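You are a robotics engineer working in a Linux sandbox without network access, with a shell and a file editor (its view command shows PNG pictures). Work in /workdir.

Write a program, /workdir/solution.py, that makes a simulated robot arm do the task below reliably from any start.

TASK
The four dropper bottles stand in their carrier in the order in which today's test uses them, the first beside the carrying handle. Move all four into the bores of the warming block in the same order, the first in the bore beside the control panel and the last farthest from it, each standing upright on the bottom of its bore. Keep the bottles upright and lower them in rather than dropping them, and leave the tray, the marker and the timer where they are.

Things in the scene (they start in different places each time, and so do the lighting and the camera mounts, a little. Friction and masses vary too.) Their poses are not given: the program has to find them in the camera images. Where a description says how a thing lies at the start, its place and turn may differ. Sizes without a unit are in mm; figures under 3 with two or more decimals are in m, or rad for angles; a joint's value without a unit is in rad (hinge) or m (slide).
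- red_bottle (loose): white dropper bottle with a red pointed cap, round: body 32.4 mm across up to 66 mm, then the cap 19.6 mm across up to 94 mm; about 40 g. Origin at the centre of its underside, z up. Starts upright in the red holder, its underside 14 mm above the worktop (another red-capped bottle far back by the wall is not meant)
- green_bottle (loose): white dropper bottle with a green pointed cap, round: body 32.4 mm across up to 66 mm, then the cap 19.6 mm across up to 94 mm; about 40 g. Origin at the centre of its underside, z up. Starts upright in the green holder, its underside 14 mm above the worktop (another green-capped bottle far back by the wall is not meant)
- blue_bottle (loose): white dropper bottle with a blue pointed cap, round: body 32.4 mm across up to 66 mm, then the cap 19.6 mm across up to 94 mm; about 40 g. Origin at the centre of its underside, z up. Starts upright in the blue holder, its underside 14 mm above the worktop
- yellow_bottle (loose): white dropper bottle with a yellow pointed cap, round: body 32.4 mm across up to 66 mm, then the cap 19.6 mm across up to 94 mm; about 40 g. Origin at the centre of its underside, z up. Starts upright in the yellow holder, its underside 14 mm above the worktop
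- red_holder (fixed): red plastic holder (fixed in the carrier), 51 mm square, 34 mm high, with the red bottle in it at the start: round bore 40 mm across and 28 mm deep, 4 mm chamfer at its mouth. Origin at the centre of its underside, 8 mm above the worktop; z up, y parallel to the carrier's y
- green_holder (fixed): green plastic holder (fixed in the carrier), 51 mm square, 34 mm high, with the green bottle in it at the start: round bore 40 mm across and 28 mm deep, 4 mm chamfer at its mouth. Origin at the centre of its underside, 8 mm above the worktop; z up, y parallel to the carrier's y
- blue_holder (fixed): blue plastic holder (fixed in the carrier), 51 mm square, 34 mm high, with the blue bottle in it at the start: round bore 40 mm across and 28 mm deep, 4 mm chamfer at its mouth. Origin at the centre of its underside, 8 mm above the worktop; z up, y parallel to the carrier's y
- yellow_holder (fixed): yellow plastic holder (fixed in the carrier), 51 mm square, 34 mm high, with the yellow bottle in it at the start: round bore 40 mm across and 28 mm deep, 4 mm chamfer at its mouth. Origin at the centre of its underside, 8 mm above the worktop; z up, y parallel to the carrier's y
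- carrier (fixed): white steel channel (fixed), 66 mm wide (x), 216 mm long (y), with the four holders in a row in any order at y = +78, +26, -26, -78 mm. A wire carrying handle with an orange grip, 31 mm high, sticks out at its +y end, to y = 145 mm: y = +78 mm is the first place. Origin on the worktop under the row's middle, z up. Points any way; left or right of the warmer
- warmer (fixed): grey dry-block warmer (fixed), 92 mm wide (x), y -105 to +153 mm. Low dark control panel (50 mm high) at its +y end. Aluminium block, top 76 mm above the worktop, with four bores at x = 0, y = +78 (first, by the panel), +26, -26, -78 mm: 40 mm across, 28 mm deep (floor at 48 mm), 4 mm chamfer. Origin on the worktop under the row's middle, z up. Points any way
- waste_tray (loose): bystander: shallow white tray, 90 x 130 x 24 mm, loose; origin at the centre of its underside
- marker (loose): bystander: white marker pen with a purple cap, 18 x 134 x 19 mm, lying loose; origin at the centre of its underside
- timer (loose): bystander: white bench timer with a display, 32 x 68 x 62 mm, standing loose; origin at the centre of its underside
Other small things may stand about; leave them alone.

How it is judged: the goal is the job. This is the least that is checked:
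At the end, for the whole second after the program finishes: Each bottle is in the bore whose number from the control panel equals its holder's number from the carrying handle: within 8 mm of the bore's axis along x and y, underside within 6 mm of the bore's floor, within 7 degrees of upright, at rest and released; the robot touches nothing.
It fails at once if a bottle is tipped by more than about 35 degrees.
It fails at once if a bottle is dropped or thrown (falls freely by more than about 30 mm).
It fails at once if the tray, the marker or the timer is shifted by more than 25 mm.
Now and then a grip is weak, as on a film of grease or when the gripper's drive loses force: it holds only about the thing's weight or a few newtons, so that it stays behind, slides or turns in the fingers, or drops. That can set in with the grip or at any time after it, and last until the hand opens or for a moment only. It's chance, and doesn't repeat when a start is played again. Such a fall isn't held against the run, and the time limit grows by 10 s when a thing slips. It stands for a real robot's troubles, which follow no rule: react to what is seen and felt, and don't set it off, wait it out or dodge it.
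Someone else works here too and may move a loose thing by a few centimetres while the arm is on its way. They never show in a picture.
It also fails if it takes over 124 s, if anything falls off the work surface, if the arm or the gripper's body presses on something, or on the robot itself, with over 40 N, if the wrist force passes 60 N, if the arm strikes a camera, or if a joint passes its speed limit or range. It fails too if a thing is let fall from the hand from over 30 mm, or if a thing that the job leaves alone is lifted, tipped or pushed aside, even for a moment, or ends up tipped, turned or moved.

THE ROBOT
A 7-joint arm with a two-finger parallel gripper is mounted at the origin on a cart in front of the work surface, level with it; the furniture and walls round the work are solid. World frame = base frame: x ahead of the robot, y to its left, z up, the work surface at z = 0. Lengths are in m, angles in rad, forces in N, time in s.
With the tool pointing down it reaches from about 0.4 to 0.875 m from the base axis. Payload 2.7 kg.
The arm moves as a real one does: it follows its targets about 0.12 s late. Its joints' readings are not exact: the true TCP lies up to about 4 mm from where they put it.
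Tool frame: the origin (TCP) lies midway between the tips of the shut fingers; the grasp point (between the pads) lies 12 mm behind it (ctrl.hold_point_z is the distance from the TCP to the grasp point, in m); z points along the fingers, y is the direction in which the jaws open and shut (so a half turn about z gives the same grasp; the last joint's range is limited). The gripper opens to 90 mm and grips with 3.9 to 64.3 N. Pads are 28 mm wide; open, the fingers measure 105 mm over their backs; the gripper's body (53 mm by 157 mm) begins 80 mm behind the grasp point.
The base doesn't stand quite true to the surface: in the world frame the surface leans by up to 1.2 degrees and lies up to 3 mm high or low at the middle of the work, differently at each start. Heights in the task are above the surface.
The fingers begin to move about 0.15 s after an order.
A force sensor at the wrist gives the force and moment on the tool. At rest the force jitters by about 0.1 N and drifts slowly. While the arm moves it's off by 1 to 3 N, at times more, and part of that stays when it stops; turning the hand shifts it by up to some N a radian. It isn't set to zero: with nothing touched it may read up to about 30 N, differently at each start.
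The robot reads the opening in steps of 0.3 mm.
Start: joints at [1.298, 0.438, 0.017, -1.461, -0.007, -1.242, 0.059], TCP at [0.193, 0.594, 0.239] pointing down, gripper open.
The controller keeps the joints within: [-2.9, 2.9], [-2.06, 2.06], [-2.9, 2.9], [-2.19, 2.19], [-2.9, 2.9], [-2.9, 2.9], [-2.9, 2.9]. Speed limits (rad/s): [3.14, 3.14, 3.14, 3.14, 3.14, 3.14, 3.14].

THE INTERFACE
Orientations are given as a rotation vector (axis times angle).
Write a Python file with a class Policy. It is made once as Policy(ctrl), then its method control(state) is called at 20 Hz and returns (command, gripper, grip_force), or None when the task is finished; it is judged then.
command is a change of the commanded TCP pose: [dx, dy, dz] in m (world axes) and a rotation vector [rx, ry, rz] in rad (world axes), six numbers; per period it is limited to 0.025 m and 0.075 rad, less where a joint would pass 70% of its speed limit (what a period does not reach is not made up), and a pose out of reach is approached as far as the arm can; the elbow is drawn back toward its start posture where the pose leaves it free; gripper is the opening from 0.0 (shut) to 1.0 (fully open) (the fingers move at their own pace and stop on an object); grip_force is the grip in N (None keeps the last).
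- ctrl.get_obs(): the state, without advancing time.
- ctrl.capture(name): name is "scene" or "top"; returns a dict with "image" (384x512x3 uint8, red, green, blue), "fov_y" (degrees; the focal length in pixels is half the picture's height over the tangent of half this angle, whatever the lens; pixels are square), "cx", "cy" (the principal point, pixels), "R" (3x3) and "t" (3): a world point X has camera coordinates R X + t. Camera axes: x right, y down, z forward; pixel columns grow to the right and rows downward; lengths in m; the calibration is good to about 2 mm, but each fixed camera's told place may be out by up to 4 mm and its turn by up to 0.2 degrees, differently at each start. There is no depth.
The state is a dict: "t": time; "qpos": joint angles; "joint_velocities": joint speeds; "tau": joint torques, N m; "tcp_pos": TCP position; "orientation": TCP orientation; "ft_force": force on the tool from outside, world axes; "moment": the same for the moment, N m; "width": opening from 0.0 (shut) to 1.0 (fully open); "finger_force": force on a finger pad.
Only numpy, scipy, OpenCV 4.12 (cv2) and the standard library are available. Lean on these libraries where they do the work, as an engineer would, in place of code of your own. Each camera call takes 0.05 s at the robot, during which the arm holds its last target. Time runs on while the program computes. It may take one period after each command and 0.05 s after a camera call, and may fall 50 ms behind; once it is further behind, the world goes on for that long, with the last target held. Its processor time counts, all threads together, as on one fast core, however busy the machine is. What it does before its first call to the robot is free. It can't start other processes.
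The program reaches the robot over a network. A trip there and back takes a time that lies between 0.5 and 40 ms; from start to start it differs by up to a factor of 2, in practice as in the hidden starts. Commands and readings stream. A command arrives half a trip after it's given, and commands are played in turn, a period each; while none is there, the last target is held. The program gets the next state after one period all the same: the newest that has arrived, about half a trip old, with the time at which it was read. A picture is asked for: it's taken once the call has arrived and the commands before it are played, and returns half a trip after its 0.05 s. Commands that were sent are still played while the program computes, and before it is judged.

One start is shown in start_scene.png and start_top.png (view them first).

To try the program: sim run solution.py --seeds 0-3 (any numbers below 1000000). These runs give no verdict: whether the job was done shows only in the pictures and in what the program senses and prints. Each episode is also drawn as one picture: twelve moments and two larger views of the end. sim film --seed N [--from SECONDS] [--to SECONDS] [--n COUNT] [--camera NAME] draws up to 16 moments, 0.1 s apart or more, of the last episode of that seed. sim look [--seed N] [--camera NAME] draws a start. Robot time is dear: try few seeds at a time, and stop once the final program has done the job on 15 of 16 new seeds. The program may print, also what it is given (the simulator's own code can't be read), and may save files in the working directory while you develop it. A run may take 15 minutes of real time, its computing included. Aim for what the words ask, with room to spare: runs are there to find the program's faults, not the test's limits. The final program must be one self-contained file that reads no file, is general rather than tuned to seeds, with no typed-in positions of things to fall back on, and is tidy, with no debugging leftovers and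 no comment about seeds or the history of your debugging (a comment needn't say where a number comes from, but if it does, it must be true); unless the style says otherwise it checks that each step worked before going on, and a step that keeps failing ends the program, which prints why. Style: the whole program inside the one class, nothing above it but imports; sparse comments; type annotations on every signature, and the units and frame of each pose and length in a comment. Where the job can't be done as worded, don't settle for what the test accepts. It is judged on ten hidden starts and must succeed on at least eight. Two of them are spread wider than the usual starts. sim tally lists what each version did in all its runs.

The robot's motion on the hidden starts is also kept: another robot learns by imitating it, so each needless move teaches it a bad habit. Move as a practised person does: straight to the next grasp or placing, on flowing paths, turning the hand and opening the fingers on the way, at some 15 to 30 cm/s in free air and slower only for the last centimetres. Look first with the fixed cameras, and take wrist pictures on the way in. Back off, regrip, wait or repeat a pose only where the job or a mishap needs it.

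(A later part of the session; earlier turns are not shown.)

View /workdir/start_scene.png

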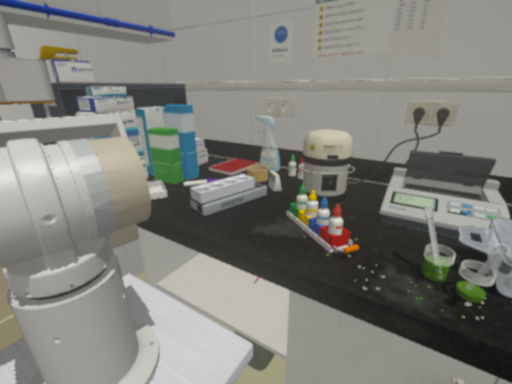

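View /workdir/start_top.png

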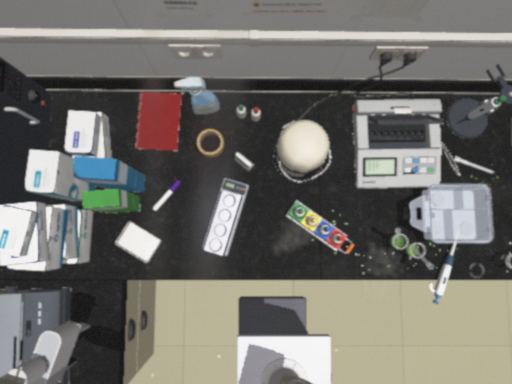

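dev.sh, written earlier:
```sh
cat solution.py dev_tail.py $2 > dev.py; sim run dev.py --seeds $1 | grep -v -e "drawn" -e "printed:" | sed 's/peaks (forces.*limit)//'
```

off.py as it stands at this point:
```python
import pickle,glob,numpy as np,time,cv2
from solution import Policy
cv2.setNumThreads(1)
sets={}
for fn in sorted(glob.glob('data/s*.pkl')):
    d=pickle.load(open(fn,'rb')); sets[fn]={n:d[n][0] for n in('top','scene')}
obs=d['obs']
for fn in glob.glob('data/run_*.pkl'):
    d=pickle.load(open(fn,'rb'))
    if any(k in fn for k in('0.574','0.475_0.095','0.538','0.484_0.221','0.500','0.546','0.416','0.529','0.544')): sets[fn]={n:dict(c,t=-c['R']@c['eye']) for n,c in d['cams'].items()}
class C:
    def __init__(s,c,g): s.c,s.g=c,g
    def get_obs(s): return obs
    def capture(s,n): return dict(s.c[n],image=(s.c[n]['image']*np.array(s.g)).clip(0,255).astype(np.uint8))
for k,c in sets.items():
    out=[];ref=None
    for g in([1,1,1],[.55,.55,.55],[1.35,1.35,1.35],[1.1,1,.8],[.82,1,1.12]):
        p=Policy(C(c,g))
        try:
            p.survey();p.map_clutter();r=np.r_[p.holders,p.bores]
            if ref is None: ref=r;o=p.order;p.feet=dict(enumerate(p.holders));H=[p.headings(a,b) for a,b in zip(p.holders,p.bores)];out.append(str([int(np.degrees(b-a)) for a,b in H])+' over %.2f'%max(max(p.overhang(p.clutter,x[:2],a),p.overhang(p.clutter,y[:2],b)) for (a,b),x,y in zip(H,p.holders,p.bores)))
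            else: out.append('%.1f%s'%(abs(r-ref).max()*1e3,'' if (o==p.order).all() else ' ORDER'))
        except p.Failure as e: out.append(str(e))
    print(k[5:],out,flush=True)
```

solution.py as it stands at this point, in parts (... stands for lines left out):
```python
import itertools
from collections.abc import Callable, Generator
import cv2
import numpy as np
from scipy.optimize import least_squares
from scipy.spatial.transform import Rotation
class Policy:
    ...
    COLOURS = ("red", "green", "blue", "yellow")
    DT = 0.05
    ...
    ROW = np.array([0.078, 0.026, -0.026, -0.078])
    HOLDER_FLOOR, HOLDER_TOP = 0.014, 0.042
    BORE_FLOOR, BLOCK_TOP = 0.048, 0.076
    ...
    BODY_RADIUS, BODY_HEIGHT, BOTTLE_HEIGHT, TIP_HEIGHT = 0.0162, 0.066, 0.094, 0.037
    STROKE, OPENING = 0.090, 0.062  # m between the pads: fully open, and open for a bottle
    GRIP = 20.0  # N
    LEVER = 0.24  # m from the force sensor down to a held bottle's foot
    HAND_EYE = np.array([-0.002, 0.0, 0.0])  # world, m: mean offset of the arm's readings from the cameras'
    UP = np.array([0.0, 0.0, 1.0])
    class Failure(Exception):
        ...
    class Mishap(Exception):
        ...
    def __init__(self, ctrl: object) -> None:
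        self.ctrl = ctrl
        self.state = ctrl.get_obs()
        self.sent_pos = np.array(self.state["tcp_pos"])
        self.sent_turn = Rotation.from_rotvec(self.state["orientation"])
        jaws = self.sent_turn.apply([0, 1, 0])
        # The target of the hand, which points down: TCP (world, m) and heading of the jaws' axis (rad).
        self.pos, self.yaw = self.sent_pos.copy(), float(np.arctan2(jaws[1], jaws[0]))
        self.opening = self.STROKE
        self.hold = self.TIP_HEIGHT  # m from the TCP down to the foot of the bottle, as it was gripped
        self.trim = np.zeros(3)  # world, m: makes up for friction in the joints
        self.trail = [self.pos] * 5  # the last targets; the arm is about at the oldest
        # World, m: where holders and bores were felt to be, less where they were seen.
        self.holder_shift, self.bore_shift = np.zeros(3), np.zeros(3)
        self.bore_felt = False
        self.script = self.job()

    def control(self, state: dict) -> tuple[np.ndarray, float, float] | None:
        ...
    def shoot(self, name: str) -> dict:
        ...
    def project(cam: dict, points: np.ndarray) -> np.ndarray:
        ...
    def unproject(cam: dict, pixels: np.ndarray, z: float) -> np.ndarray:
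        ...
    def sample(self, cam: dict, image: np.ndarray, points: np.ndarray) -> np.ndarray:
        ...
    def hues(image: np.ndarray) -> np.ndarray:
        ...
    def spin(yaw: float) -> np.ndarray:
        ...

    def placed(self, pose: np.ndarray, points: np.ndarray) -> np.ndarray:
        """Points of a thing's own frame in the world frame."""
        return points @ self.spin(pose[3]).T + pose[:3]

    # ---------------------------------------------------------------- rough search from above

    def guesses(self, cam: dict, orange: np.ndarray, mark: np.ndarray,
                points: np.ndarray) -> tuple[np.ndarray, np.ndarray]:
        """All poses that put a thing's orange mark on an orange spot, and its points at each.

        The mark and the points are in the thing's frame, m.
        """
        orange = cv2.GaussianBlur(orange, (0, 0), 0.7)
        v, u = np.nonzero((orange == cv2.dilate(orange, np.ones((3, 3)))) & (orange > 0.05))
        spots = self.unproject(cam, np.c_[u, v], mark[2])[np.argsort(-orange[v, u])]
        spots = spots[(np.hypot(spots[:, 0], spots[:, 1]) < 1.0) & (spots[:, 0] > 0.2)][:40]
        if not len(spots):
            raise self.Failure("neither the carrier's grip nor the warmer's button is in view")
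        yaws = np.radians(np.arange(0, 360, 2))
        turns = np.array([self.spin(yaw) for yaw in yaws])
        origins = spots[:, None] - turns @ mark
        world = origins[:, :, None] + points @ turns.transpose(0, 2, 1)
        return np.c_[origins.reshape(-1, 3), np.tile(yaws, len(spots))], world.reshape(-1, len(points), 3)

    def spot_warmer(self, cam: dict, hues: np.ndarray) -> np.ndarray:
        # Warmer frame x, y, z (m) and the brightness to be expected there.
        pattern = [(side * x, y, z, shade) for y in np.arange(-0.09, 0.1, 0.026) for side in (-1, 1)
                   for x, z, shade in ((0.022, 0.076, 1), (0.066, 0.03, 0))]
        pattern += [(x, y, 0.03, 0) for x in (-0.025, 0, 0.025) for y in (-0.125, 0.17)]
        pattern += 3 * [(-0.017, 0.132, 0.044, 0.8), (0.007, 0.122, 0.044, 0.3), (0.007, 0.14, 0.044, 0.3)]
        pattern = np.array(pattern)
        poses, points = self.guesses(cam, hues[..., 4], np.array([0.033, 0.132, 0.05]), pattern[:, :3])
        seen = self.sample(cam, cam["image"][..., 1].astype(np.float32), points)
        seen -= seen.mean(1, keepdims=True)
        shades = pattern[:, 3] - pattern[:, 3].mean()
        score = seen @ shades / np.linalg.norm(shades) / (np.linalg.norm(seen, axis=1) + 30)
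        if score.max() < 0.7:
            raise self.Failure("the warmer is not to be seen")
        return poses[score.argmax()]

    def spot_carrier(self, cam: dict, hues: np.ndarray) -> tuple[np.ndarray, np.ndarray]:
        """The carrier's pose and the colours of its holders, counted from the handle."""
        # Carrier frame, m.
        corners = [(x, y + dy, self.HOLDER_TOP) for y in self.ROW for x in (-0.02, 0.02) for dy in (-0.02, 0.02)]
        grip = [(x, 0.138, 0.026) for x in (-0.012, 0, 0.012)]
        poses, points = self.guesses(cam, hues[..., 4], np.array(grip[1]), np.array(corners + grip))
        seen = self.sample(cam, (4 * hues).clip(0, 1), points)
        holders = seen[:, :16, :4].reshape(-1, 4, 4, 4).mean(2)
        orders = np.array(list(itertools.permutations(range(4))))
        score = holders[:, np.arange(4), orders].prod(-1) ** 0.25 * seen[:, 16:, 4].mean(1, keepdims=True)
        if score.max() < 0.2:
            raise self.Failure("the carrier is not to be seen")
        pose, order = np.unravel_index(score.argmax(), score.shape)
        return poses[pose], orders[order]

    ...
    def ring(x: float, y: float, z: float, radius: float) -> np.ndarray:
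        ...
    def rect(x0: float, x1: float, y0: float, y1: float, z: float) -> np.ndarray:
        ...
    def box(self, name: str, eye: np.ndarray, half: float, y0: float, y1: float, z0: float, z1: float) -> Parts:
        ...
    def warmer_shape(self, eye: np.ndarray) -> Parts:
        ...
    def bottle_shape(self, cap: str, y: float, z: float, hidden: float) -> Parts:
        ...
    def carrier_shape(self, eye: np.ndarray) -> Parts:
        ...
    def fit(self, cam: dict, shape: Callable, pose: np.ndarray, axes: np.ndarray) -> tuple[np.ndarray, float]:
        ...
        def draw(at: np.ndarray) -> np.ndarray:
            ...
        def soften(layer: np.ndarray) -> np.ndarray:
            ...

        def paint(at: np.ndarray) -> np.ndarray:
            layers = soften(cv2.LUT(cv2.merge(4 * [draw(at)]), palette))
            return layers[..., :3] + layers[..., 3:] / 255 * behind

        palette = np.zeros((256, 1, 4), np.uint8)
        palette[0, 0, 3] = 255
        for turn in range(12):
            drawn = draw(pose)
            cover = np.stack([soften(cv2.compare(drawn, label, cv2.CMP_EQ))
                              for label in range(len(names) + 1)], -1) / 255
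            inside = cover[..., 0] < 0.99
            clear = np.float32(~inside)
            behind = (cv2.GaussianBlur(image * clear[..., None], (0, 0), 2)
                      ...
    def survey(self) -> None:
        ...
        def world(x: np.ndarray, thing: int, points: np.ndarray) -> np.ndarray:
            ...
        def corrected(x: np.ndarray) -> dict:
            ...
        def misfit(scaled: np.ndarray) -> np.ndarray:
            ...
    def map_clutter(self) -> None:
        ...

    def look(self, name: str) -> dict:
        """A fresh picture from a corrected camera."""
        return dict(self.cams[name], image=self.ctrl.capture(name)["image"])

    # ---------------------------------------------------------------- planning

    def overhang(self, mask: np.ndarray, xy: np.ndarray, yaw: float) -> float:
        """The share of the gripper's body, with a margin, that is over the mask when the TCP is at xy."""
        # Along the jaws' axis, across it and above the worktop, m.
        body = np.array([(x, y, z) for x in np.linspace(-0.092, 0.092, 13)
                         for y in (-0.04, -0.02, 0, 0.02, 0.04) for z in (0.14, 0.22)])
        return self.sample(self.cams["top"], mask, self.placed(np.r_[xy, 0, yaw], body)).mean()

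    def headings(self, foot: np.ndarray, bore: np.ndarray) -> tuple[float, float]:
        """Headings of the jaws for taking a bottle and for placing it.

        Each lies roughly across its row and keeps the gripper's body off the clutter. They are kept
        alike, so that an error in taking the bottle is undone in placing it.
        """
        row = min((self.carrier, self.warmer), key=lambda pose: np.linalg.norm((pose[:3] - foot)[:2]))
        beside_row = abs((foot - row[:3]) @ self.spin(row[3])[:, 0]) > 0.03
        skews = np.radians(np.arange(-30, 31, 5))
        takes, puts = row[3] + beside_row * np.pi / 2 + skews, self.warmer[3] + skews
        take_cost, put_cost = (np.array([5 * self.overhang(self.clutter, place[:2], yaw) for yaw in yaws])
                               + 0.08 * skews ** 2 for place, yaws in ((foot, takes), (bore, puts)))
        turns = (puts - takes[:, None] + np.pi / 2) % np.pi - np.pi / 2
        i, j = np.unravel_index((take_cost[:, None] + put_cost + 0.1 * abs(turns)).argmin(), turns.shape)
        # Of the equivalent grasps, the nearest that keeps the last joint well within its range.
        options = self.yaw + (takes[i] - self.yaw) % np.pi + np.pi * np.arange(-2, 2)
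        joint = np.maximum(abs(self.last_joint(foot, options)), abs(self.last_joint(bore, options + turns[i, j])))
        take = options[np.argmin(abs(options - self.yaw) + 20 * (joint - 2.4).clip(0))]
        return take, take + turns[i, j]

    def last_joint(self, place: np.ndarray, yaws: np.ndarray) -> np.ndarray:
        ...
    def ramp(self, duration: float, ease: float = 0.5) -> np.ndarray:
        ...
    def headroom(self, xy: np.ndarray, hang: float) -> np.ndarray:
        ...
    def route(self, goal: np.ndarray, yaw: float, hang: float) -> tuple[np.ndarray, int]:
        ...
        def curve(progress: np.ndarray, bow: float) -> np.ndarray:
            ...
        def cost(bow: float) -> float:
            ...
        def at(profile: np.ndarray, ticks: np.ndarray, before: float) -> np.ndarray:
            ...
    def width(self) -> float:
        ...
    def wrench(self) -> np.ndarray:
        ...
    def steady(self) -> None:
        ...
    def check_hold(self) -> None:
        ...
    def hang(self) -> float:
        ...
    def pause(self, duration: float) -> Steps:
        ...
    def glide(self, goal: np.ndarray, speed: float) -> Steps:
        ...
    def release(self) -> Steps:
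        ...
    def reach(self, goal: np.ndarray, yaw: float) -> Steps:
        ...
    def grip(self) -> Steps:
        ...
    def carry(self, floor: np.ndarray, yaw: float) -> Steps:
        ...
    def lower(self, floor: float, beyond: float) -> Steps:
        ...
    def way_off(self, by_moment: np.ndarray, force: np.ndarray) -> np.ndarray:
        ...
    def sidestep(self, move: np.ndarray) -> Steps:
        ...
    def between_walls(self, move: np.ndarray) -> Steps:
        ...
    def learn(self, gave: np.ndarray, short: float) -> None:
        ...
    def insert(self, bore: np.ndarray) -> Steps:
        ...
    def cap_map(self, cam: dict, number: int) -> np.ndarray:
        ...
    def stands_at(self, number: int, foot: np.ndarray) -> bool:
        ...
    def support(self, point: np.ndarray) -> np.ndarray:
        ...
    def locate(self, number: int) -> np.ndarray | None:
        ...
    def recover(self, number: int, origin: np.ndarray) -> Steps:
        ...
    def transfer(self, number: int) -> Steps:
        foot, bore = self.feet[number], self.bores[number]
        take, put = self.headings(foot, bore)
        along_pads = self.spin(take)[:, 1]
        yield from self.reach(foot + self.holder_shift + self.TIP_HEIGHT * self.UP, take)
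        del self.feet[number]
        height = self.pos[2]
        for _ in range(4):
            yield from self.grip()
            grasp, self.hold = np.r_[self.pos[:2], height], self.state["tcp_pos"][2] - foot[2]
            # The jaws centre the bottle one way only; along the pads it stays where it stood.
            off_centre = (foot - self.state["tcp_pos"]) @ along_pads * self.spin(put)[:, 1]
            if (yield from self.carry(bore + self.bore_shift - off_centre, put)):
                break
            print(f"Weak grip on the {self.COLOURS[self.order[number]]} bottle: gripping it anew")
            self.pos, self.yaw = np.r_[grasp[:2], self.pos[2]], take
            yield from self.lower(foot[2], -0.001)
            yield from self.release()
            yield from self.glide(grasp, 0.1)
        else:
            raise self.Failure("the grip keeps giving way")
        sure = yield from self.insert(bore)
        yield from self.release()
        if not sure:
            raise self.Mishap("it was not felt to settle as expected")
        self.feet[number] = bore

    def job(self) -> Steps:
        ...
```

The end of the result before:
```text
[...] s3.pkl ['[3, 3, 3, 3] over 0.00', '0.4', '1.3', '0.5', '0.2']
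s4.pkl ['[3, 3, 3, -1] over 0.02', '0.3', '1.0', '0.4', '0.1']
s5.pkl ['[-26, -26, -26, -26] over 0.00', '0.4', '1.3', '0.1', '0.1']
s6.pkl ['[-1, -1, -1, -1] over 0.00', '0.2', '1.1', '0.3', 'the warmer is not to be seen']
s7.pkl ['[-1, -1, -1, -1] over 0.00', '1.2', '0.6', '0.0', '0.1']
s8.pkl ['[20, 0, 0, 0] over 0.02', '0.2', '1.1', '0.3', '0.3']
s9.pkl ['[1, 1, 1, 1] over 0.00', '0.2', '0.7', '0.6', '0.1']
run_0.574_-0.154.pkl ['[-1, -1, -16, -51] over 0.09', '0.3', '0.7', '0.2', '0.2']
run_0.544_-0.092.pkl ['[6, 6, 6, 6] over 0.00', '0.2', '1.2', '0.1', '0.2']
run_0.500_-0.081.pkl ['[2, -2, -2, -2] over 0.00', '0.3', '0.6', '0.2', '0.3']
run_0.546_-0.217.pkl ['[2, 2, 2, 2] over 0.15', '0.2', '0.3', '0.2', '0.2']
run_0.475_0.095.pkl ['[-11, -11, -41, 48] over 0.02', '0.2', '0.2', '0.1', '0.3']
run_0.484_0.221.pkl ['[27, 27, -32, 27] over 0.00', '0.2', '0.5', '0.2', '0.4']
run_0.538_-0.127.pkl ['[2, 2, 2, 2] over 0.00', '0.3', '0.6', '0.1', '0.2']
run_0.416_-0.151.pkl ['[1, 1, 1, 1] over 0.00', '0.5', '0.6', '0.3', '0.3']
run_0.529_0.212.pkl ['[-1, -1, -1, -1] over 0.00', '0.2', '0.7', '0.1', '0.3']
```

```bash
cd /workdir; python3 - <<'E'
s=open('solution.py').read()
a="        orange = cv2.GaussianBlur(orange, (0, 0), 0.7)\n"
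assert a in s
s=s.replace(a,"        orange = cv2.GaussianBlur(orange, (0, 0), 0.7) - cv2.blur(orange, (15, 15))\n").replace("(orange > 0.05))","(orange > 0.02))").replace("> 0.2)][:40]","> 0.2)][:60]")
open('solution.py','w').write(s)
E
sed -n '1,/^for k,c in/p' off.py | head -n -1 > off2.py; cat >> off2.py <<'E'
ims=[]
for k,c in sets.items():
    out=[]
    for g in([1,1,1],[.55,.55,.55],[.82,1,1.12],[.7,1,1.2],[1.2,1,.7]):
        p=Policy(C(c,g));cam=p.shoot('top');h=p.hues(cam['image'])
        try:
            w=p.spot_warmer(cam,h);cc,o=p.spot_carrier(cam,h)
            if not out: w0,c0=w,cc
            P,_=p.guesses(cam,h[...,4],np.array([0.033,0.132,0.05]),np.zeros((1,3)))
            out.append((int(np.abs(P-w).sum(1).argmin()//180),round(max(abs(w-w0)[:2].max(),abs(cc-c0)[:2].max())*1e3)))
        except p.Failure as e: out.append(str(e))
    print(k[5:],out)
    if any(x in k for x in('s0.','s10','s11','s13','s2.','0.574','0.546','0.544','s8')):
        p=Policy(C(c,[1,1,1]));p.survey();p.map_clutter();cam=p.cams['top'];im=cv2.resize(cam['image'][...,::-1],None,fx=2,fy=2)
        for a,b in zip(p.holders,p.bores):
            for x,yaw in zip((a,b),p.headings(a,b)):
                q=p.project(cam,p.placed(np.r_[x[:2],0,yaw],p.rect(-.0785,.0785,-.0265,.0265,x[2]+.129)));cv2.polylines(im,[(q*2).astype(np.int32)],True,(255,0,255))
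        ims.append(im[240:600,280:860])
cv2.imwrite('a.png',np.vstack([np.hstack(ims[i:i+3]) for i in(0,3,6)]))
E
OPENBLAS_NUM_THREADS=1 python3 off2.py
```

View /workdir/a.png

```text
s0.pkl [(3, 0), (3, 0), (0, 15), 'the carrier is not to be seen', (1, 1)]
s1.pkl [(5, 0), (3, 0), (0, 5), 'the carrier is not to be seen', (2, 2)]
s10.pkl [(2, 0), (2, 0), (2, 4), 'the carrier is not to be seen', (1, 3)]
s11.pkl [(3, 0), (3, 3), (0, 4), 'the carrier is not to be seen', (8, 2)]
s12.pkl [(3, 0), (4, 2), (0, 3), 'the carrier is not to be seen', (1, 2)]
s13.pkl [(4, 0), (4, 0), (0, 3), 'the carrier is not to be seen', (1, 3)]
s2.pkl [(3, 0), (3, 0), (0, 10), (0, 8), (1, 4)]
s3.pkl [(4, 0), (4, 0), (4, 5), (0, 17), (9, 0)]
s4.pkl [(1, 0), (1, 9), (1, 9), 'the carrier is not to be seen', (0, 2)]
s5.pkl [(2, 0), (3, 0), (2, 7), 'the carrier is not to be seen', (2, 0)]
s6.pkl [(2, 0), (4, 7), (2, 4), 'the carrier is not to be seen', (7, 7)]
s7.pkl [(0, 0), (0, 0), (0, 3), 'the carrier is not to be seen', (0, 6)]
s8.pkl [(2, 0), (2, 0), (5, 3), 'the carrier is not to be seen', (7, 1)]
s9.pkl [(1, 0), (1, 1), (0, 10), 'the carrier is not to be seen', (0, 3)]
run_0.574_-0.154.pkl [(1, 0), (1, 0), (0, 3), 'the carrier is not to be seen', (6, 2)]
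run_0.544_-0.092.pkl [(1, 0), (1, 0), (0, 8), 'the carrier is not to be seen', (6, 4)]
run_0.500_-0.081.pkl [(2, 0), (3, 0), (1, 5), 'the carrier is not to be seen', (3, 5)]
run_0.546_-0.217.pkl [(3, 0), (3, 0), (0, 4), 'the carrier is not to be seen', (0, 4)]
run_0.475_0.095.pkl [(3, 0), (3, 0), (3, 2), 'the carrier is not to be seen', (1, 3)]
run_0.484_0.221.pkl [(7, 0), (6, 0), (1, 4), 'the carrier is not to be seen', (4, 1)]
run_0.538_-0.127.pkl [(3, 0), (3, 0), (1, 4), 'the carrier is not to be seen', (1, 3)]
run_0.416_-0.151.pkl [(10, 0), (5, 0), (4, 3), 'the carrier is not to be seen', (9, 8)]
run_0.529_0.212.pkl [(3, 0), (3, 0), (0, 3), 'the carrier is not to be seen', (0, 4)]
```

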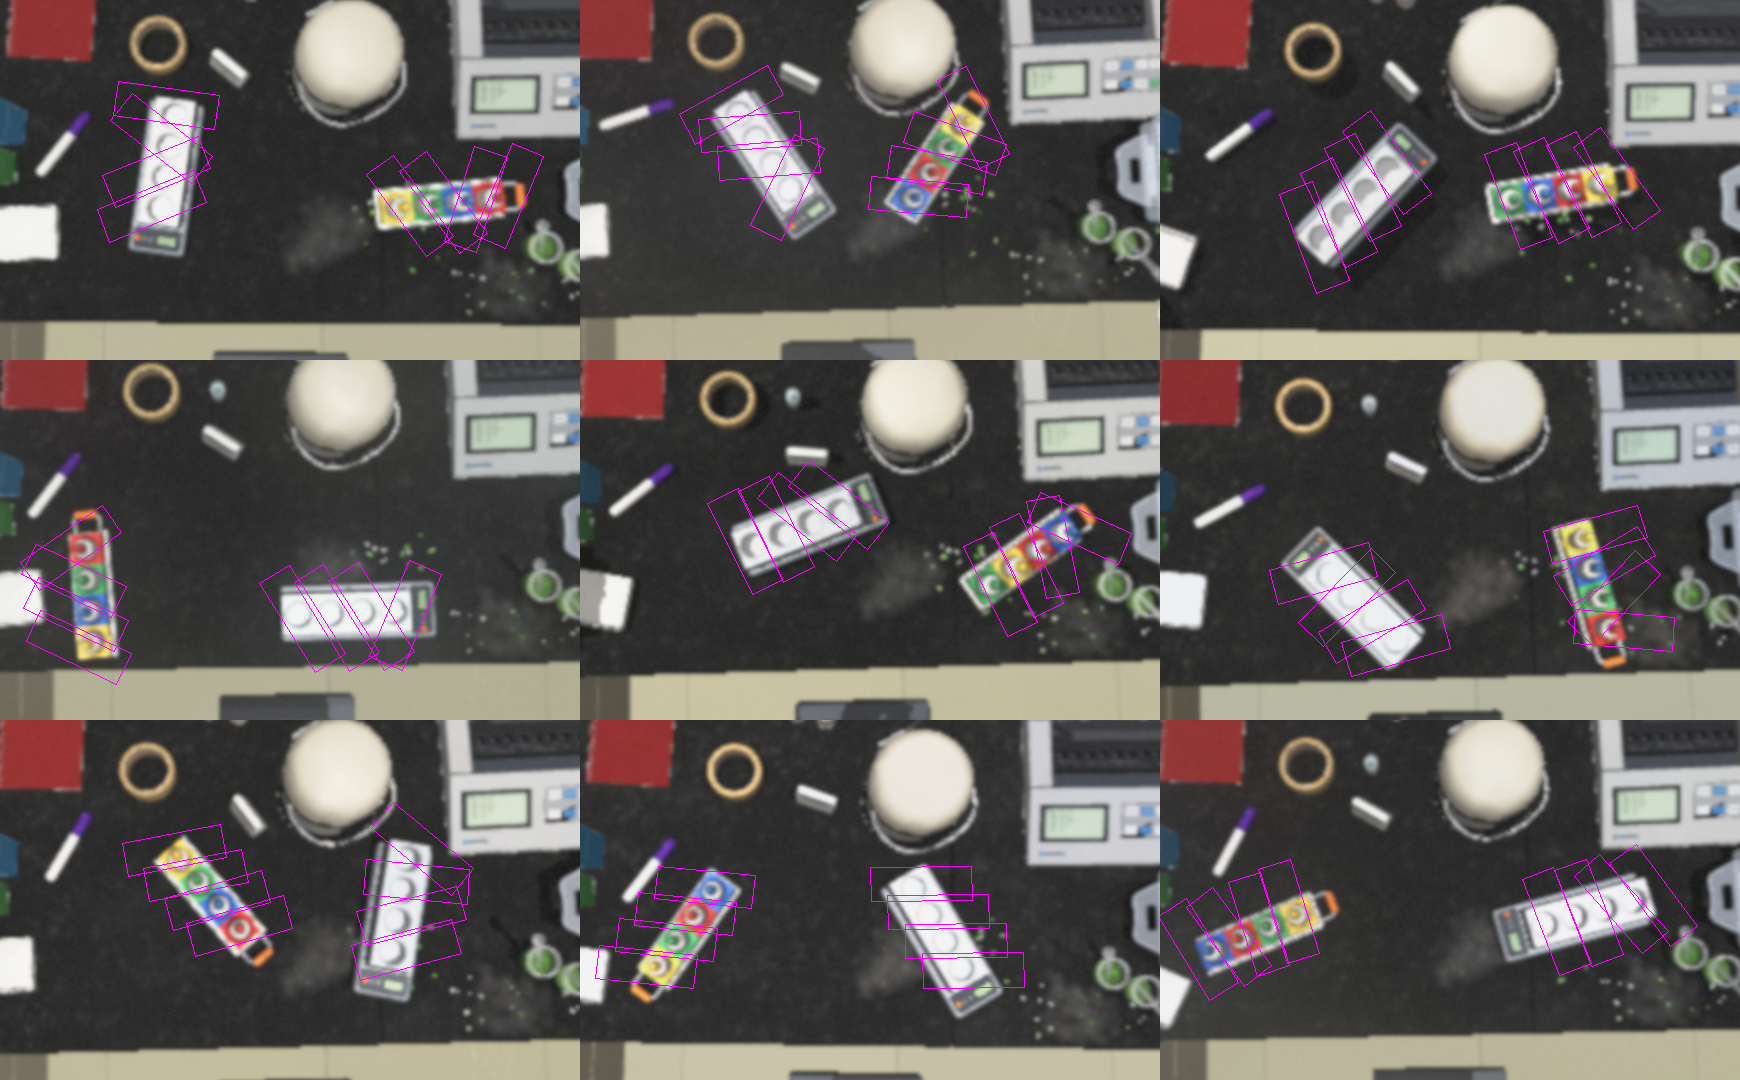

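```bash
cd /workdir; python3 - <<'E'
s=open('solution.py').read()
i=s.index("    def overhang(");j=s.index("    def headings(")
s=s[:i]+'''    def overhang(self, mask: np.ndarray, xy: np.ndarray, yaw: float) -> float:
        """How much the gripper's body is over the mask when the TCP is at xy; a near miss counts a little."""
        # Along the jaws' axis and across it, m; the body's underside is never lower than 0.14 m.
        x, y = (grid.ravel() for grid in np.meshgrid(np.linspace(-0.096, 0.096, 25), np.linspace(-0.045, 0.045, 13)))
        weights = np.where((abs(x) < 0.082) & (abs(y) < 0.032), 1.0, 0.1)
        body = self.placed(np.r_[xy, 0.14, yaw], np.c_[x, y, 0 * x])
        return self.sample(self.cams["top"], mask, body) @ weights / weights.sum()

'''+s[j:]
s=s.replace("np.arange(-30, 31, 5)","np.arange(-40, 41, 5)").replace("np.array([5 * self.overhang(self.clutter","np.array([10 * self.overhang(self.clutter").replace("+ 0.08 * skews ** 2 for","+ 0.04 * skews ** 2 + 0.1 * skews ** 4 for")
open('solution.py','w').write(s)
E
OPENBLAS_NUM_THREADS=1 python3 off.py;OPENBLAS_NUM_THREADS=1 python3 off2.py >/dev/null
```

View /workdir/a.png

```text
s0.pkl ['[-38, 6, 16, 36] over 0.00', '0.2', '0.9', '0.1', '11.5']
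s1.pkl ['[1, 1, 1, 1] over 0.00', '0.5', '0.7', '0.5', '0.7']
s10.pkl ['[-40, 14, 4, 19] over 0.01', '0.3', '0.5', '0.3', '0.1']
s11.pkl ['[1, 1, 1, 1] over 0.00', '1.1', '0.6', '0.2', '0.1']
s12.pkl ['[-2, -2, -2, -2] over 0.00', '0.3', '0.5', '0.2', '0.2']
s13.pkl ['[32, -32, -22, 17] over 0.02', '0.1', '0.3', '0.1', '0.2']
s2.pkl ['[-13, -3, 1, 1] over 0.03', '0.5', '0.7', '0.1', '0.2']
s3.pkl ['[-1, -1, -1, -1] over 0.00', '0.4', '1.3', '0.2', '0.2']
s4.pkl ['[-1, -1, -1, -1] over 0.00', '0.2', '1.0', '0.3', '0.3']
s5.pkl ['[-26, -26, -26, -26] over 0.00', '0.2', '1.3', '0.2', '0.1']
s6.pkl ['[-1, -1, -1, -1] over 0.00', '0.1', '1.2', '0.1', '0.1']
s7.pkl ['[-1, -1, -1, -1] over 0.00', '1.2', '0.7', '0.1', '0.0']
s8.pkl ['[0, 0, 0, 0] over 0.00', '0.2', '1.1', '0.3', '0.3']
s9.pkl ['[1, 1, 1, 1] over 0.00', '0.2', '0.7', '0.5', '0.1']
run_0.574_-0.154.pkl ['[-1, -1, -11, -46] over 0.02', '0.3', '0.7', '0.2', '0.2']
run_0.544_-0.092.pkl ['[6, 6, 6, 6] over 0.00', '0.2', '1.2', '0.1', '0.2']
run_0.500_-0.081.pkl ['[2, -2, -2, -2] over 0.00', '0.4', '0.5', '0.3', '0.3']
run_0.546_-0.217.pkl ['[2, 2, 2, -17] over 0.02', '0.2', '0.3', '0.2', '0.2']
run_0.475_0.095.pkl ['[-11, -11, -16, 48] over 0.00', '0.2', '0.2', '0.0', '0.4']
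run_0.484_0.221.pkl ['[27, 17, -32, 27] over 0.00', '0.2', '0.5', '0.1', '0.4']
run_0.538_-0.127.pkl ['[2, 2, 2, 2] over 0.00', '0.7', '1.2', '0.2', '0.3']
run_0.416_-0.151.pkl ['[1, 1, 1, 1] over 0.00', '0.5', '0.5', '0.2', '0.2']
run_0.529_0.212.pkl ['[-1, -1, -1, -1] over 0.00', '0.3', '0.7', '0.1', '0.3']
```

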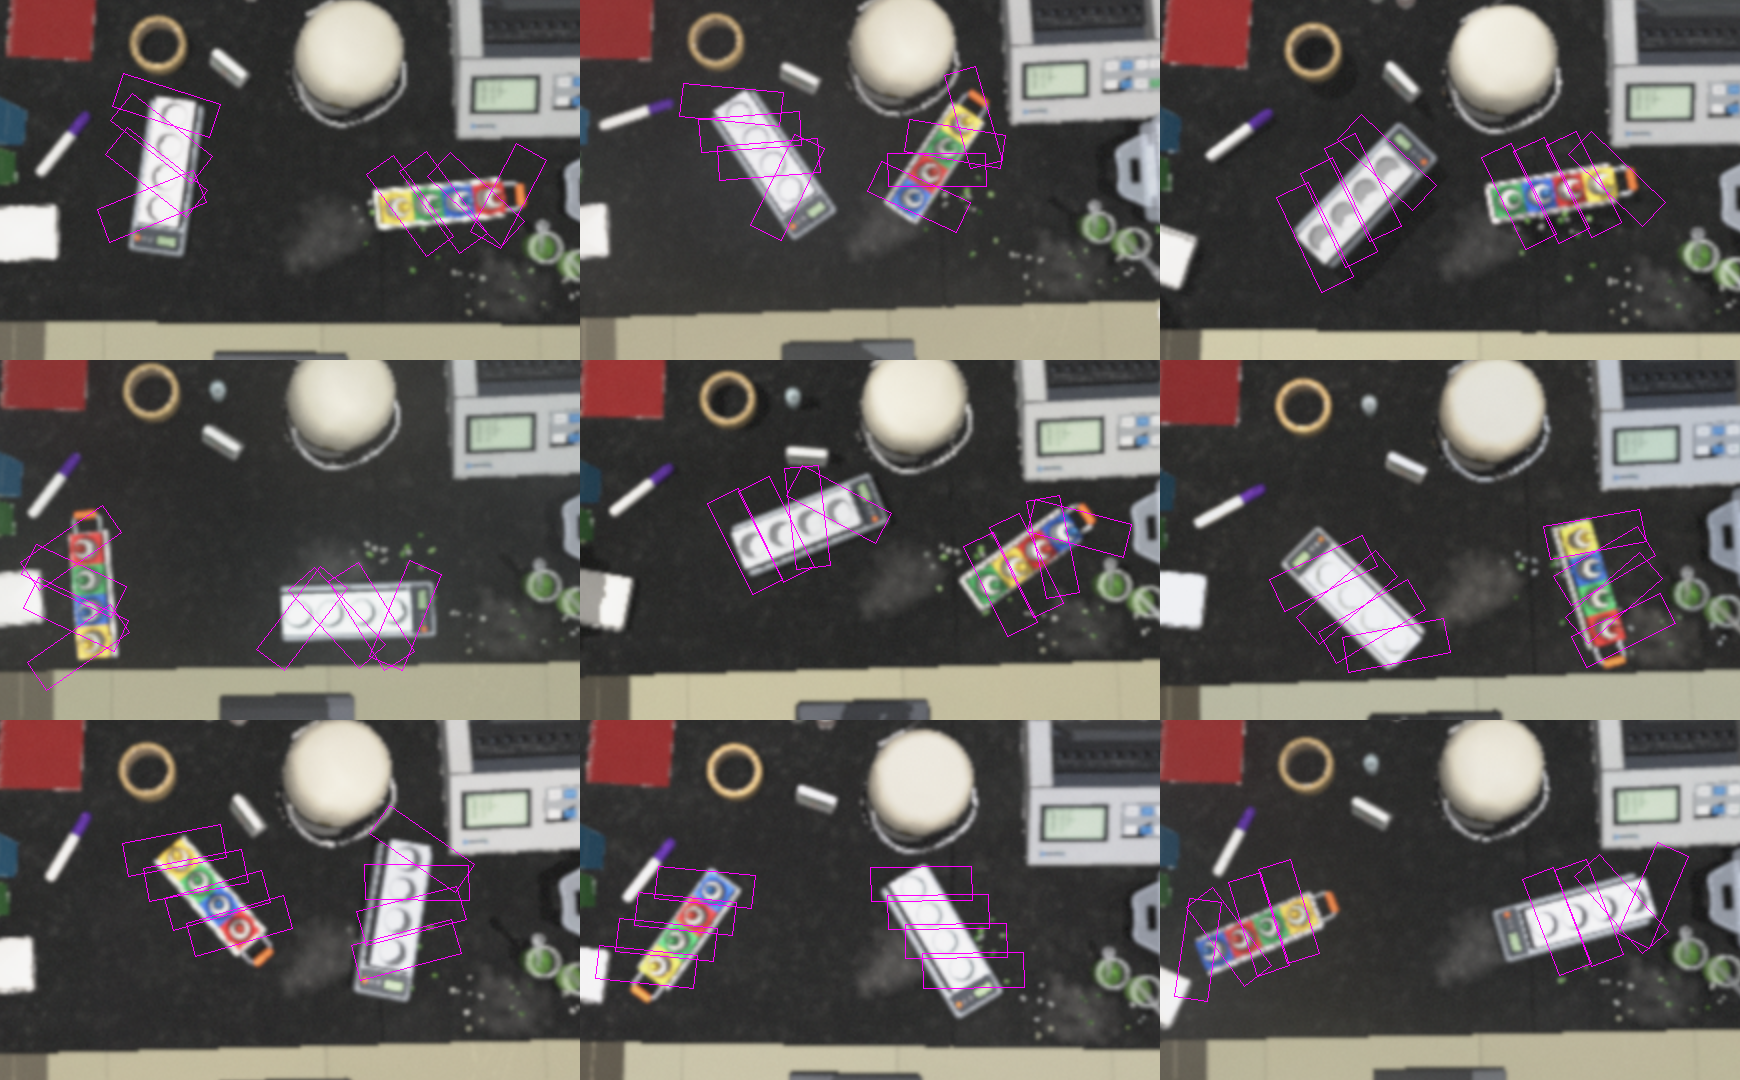

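```bash
cd /workdir; python3 - <<'E'
s=open('solution.py').read()
def rep(a,b):
    global s
    assert s.count(a)==1,a
    s=s.replace(a,b)
rep("def guesses(self, cam: dict, orange: np.ndarray, mark: np.ndarray,","def guesses(self, cam: dict, orange: np.ndarray, size: float, mark: np.ndarray,")
rep("        The mark and the points are in the thing's frame, m.","        The mark and the points are in the thing's frame, m; the spots are smoothed over `size` px.")
rep("cv2.GaussianBlur(orange, (0, 0), 0.7) - cv2.blur(orange, (15, 15))","cv2.GaussianBlur(orange.clip(0), (0, 0), size) - cv2.blur(orange.clip(0), (25, 25))")
rep("self.guesses(cam, hues[..., 4], np.array([0.033","self.guesses(cam, hues[..., 4], 0.7, np.array([0.033")
rep("self.guesses(cam, hues[..., 4], np.array(grip[1])","self.guesses(cam, hues[..., 4], 3.0, np.array(grip[1])")
rep("for turn in range(12):","for turn in range(18):")
rep("np.arange(-40, 41, 5)","np.arange(-35, 36, 5)")
rep("        turns = (puts","        take_cost += 0.02 * abs(np.sin(takes - self.last_take))\n        turns = (puts")
rep("        self.opening = self.STROKE\n","        self.opening, self.last_take = self.STROKE, self.yaw\n")
rep("        along_pads = self.spin(take)[:, 1]\n","        self.last_take, along_pads = take, self.spin(take)[:, 1]\n")
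open('solution.py','w').write(s)
E
OPENBLAS_NUM_THREADS=1 python3 off.py; sh dev.sh 10-10;  sh dev.sh 23-23
cat > path.py <<'E'
import pickle,numpy as np,cv2,glob,os
ims=[]
for fn in sorted(glob.glob('data/run_*'),key=os.path.getmtime)[-2:]:
    d=pickle.load(open(fn,'rb'));L=d['log'];P=np.array([s['tcp_pos'] for s in L]);T=np.array([s['t'] for s in L])
    im=np.full((520,1600,3),255,np.uint8);v=np.linalg.norm(np.diff(P,axis=0),axis=1)/np.diff(T).clip(.04)
    cv2.polylines(im,[np.c_[T[1:]*42,510-v*500].astype(np.int32)],False,(0,0,200));cv2.line(im,(0,360),(1600,360),(180,180,180))
    cv2.polylines(im,[np.c_[620-P[:,1]*1000,330-P[:,2]*1000].astype(np.int32)],False,(200,0,0))
    cv2.polylines(im,[np.c_[1350-P[:,1]*550,430-P[:,0]*550].astype(np.int32)],False,(0,120,0))
    ims.append(im);print(v.max(),np.abs([s['qpos'] for s in L]).max(0))
cv2.imwrite('a.png',np.vstack(ims))
E
python3 path.py
```

View /workdir/a.png

```text
s0.pkl ['[-38, 11, 16, 36] over 0.00', '0.3', '1.0', '0.4', '0.1']
s1.pkl ['[1, 1, 1, 1] over 0.00', '0.8', '0.7', '0.4', '0.9']
s10.pkl ['[49, 14, 4, 24] over 0.02', '0.9', '0.4', '0.1', '0.2']
s11.pkl ['[1, 1, 1, 1] over 0.00', '1.1', '0.4', '0.2', '0.1']
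s12.pkl ['[-2, -2, -2, -2] over 0.00', '0.3', '0.5', '0.1', '0.1']
s13.pkl ['[32, -32, -27, 22] over 0.03', '0.1', '0.3', '0.1', '0.4']
s2.pkl ['[-13, -3, 1, 1] over 0.04', '0.5', '0.7', '0.1', '0.1']
s3.pkl ['[-1, -1, -1, -1] over 0.00', '0.4', '1.5', '0.2', '0.1']
s4.pkl ['[-1, -1, -1, -1] over 0.00', '0.2', '0.9', '0.2', '0.1']
s5.pkl ['[-26, -26, -26, -26] over 0.00', '0.8', '1.8', '0.3', '0.3']
s6.pkl ['[-1, -1, -1, -1] over 0.00', '0.1', '1.1', '0.1', '0.1']
s7.pkl ['[0, 0, 0, 0] over 0.00', '1.1', '1.0', '0.1', '0.1']
s8.pkl ['[0, 0, 0, 0] over 0.00', '0.2', '1.1', '0.1', '0.4']
s9.pkl ['[0, 0, 0, 0] over 0.00', '0.2', '0.8', '0.6', '0.1']
run_0.574_-0.154.pkl ['[-1, -1, -11, -46] over 0.02', '0.2', '0.7', '0.1', '0.1']
run_0.544_-0.092.pkl ['[6, 6, 6, 6] over 0.00', '0.2', '9.5', '0.1', 'the carrier is not to be seen']
run_0.500_-0.081.pkl ['[-2, -2, -2, -2] over 0.00', '0.3', '0.8', '0.1', '0.1']
run_0.546_-0.217.pkl ['[2, 2, 2, -7] over 0.03', '0.2', '0.5', '0.1', '0.0']
run_0.475_0.095.pkl ['[-11, -11, -16, 48] over 0.00', '0.2', '0.2', '0.2', '0.3']
run_0.484_0.221.pkl ['[27, 27, -32, 27] over 0.00', '0.2', '0.4', '0.3', '0.2']
run_0.538_-0.127.pkl ['[2, 2, 2, 2] over 0.00', '0.6', '0.7', '0.1', '0.2']
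run_0.416_-0.151.pkl ['[2, 2, 2, 2] over 0.00', '0.5', '0.5', '0.1', '0.2']
run_0.529_0.212.pkl ['[-1, -1, -1, -1] over 0.00', '0.1', '0.9', '0.2', '0.2']
seed 10: ran (12.97 s, 0.94 s of it while the program computed)
  : {'wrist_N': 39.3, 'joint_speed': 0.17}
    Looking for the yellow bottle: the fingers landed on something
    Looking for the yellow bottle: the fingers landed on something
    Looking for the yellow bottle: the fingers landed on something
    Looking for the yellow bottle: the fingers landed on something
    Stopped: the yellow bottle cannot be got into its bore
    run_0.619_0.179
       recover/glide t=5.3
       recover/glide t=7.1
       recover/glide t=9.0
       recover/glide t=10.8
1 run
seed 23: ran (33.89 s, 0.42 s of it while the program computed)
  : {'wrist_N': 15.47, 'joint_speed': 0.24}
    All four bottles are in the warmer
    run_0.508_0.159
      grip t=4.9 err [-0.9  0.5 -2.6] press 1 rub 0.3  lower 0 t=7.6 2.15s end [-1.  -1.  -0.8] lat 2.6 up 14.6 w 32.1 ff 20
      grip t=12.8 err [ 0.5  1.3 -0.4] press 5 rub 2.9  lower 1 t=15.5 1.70s end [-0.7 -2.4 -0.4] lat 0.9 up 6.9 w 32.1 ff 20
      grip t=20.1 err [ 0.5  1.1 -0.1] press 4 rub 3.1  lower 2 t=22.6 1.75s end [-0.7 -2.4 -0.5] lat 1.4 up 9.7 w 32.1 ff 20
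      grip t=27.1 err [0.5 0.3 0.3] press 1 rub 3.2  lower 3 t=29.5 1.75s end [-0.5 -2.5 -0.6] lat 1.3 up 10.3 w 32.1 ff 20
1 run
0.320447847263074 [1.29813979 0.75006288 0.41231453 1.79394895 0.23213393 1.24180437
 0.61622202]
0.32261537264212675 [1.29815142 0.66113511 0.46293541 2.04120561 0.24344571 1.24181644
 0.94835226]
```

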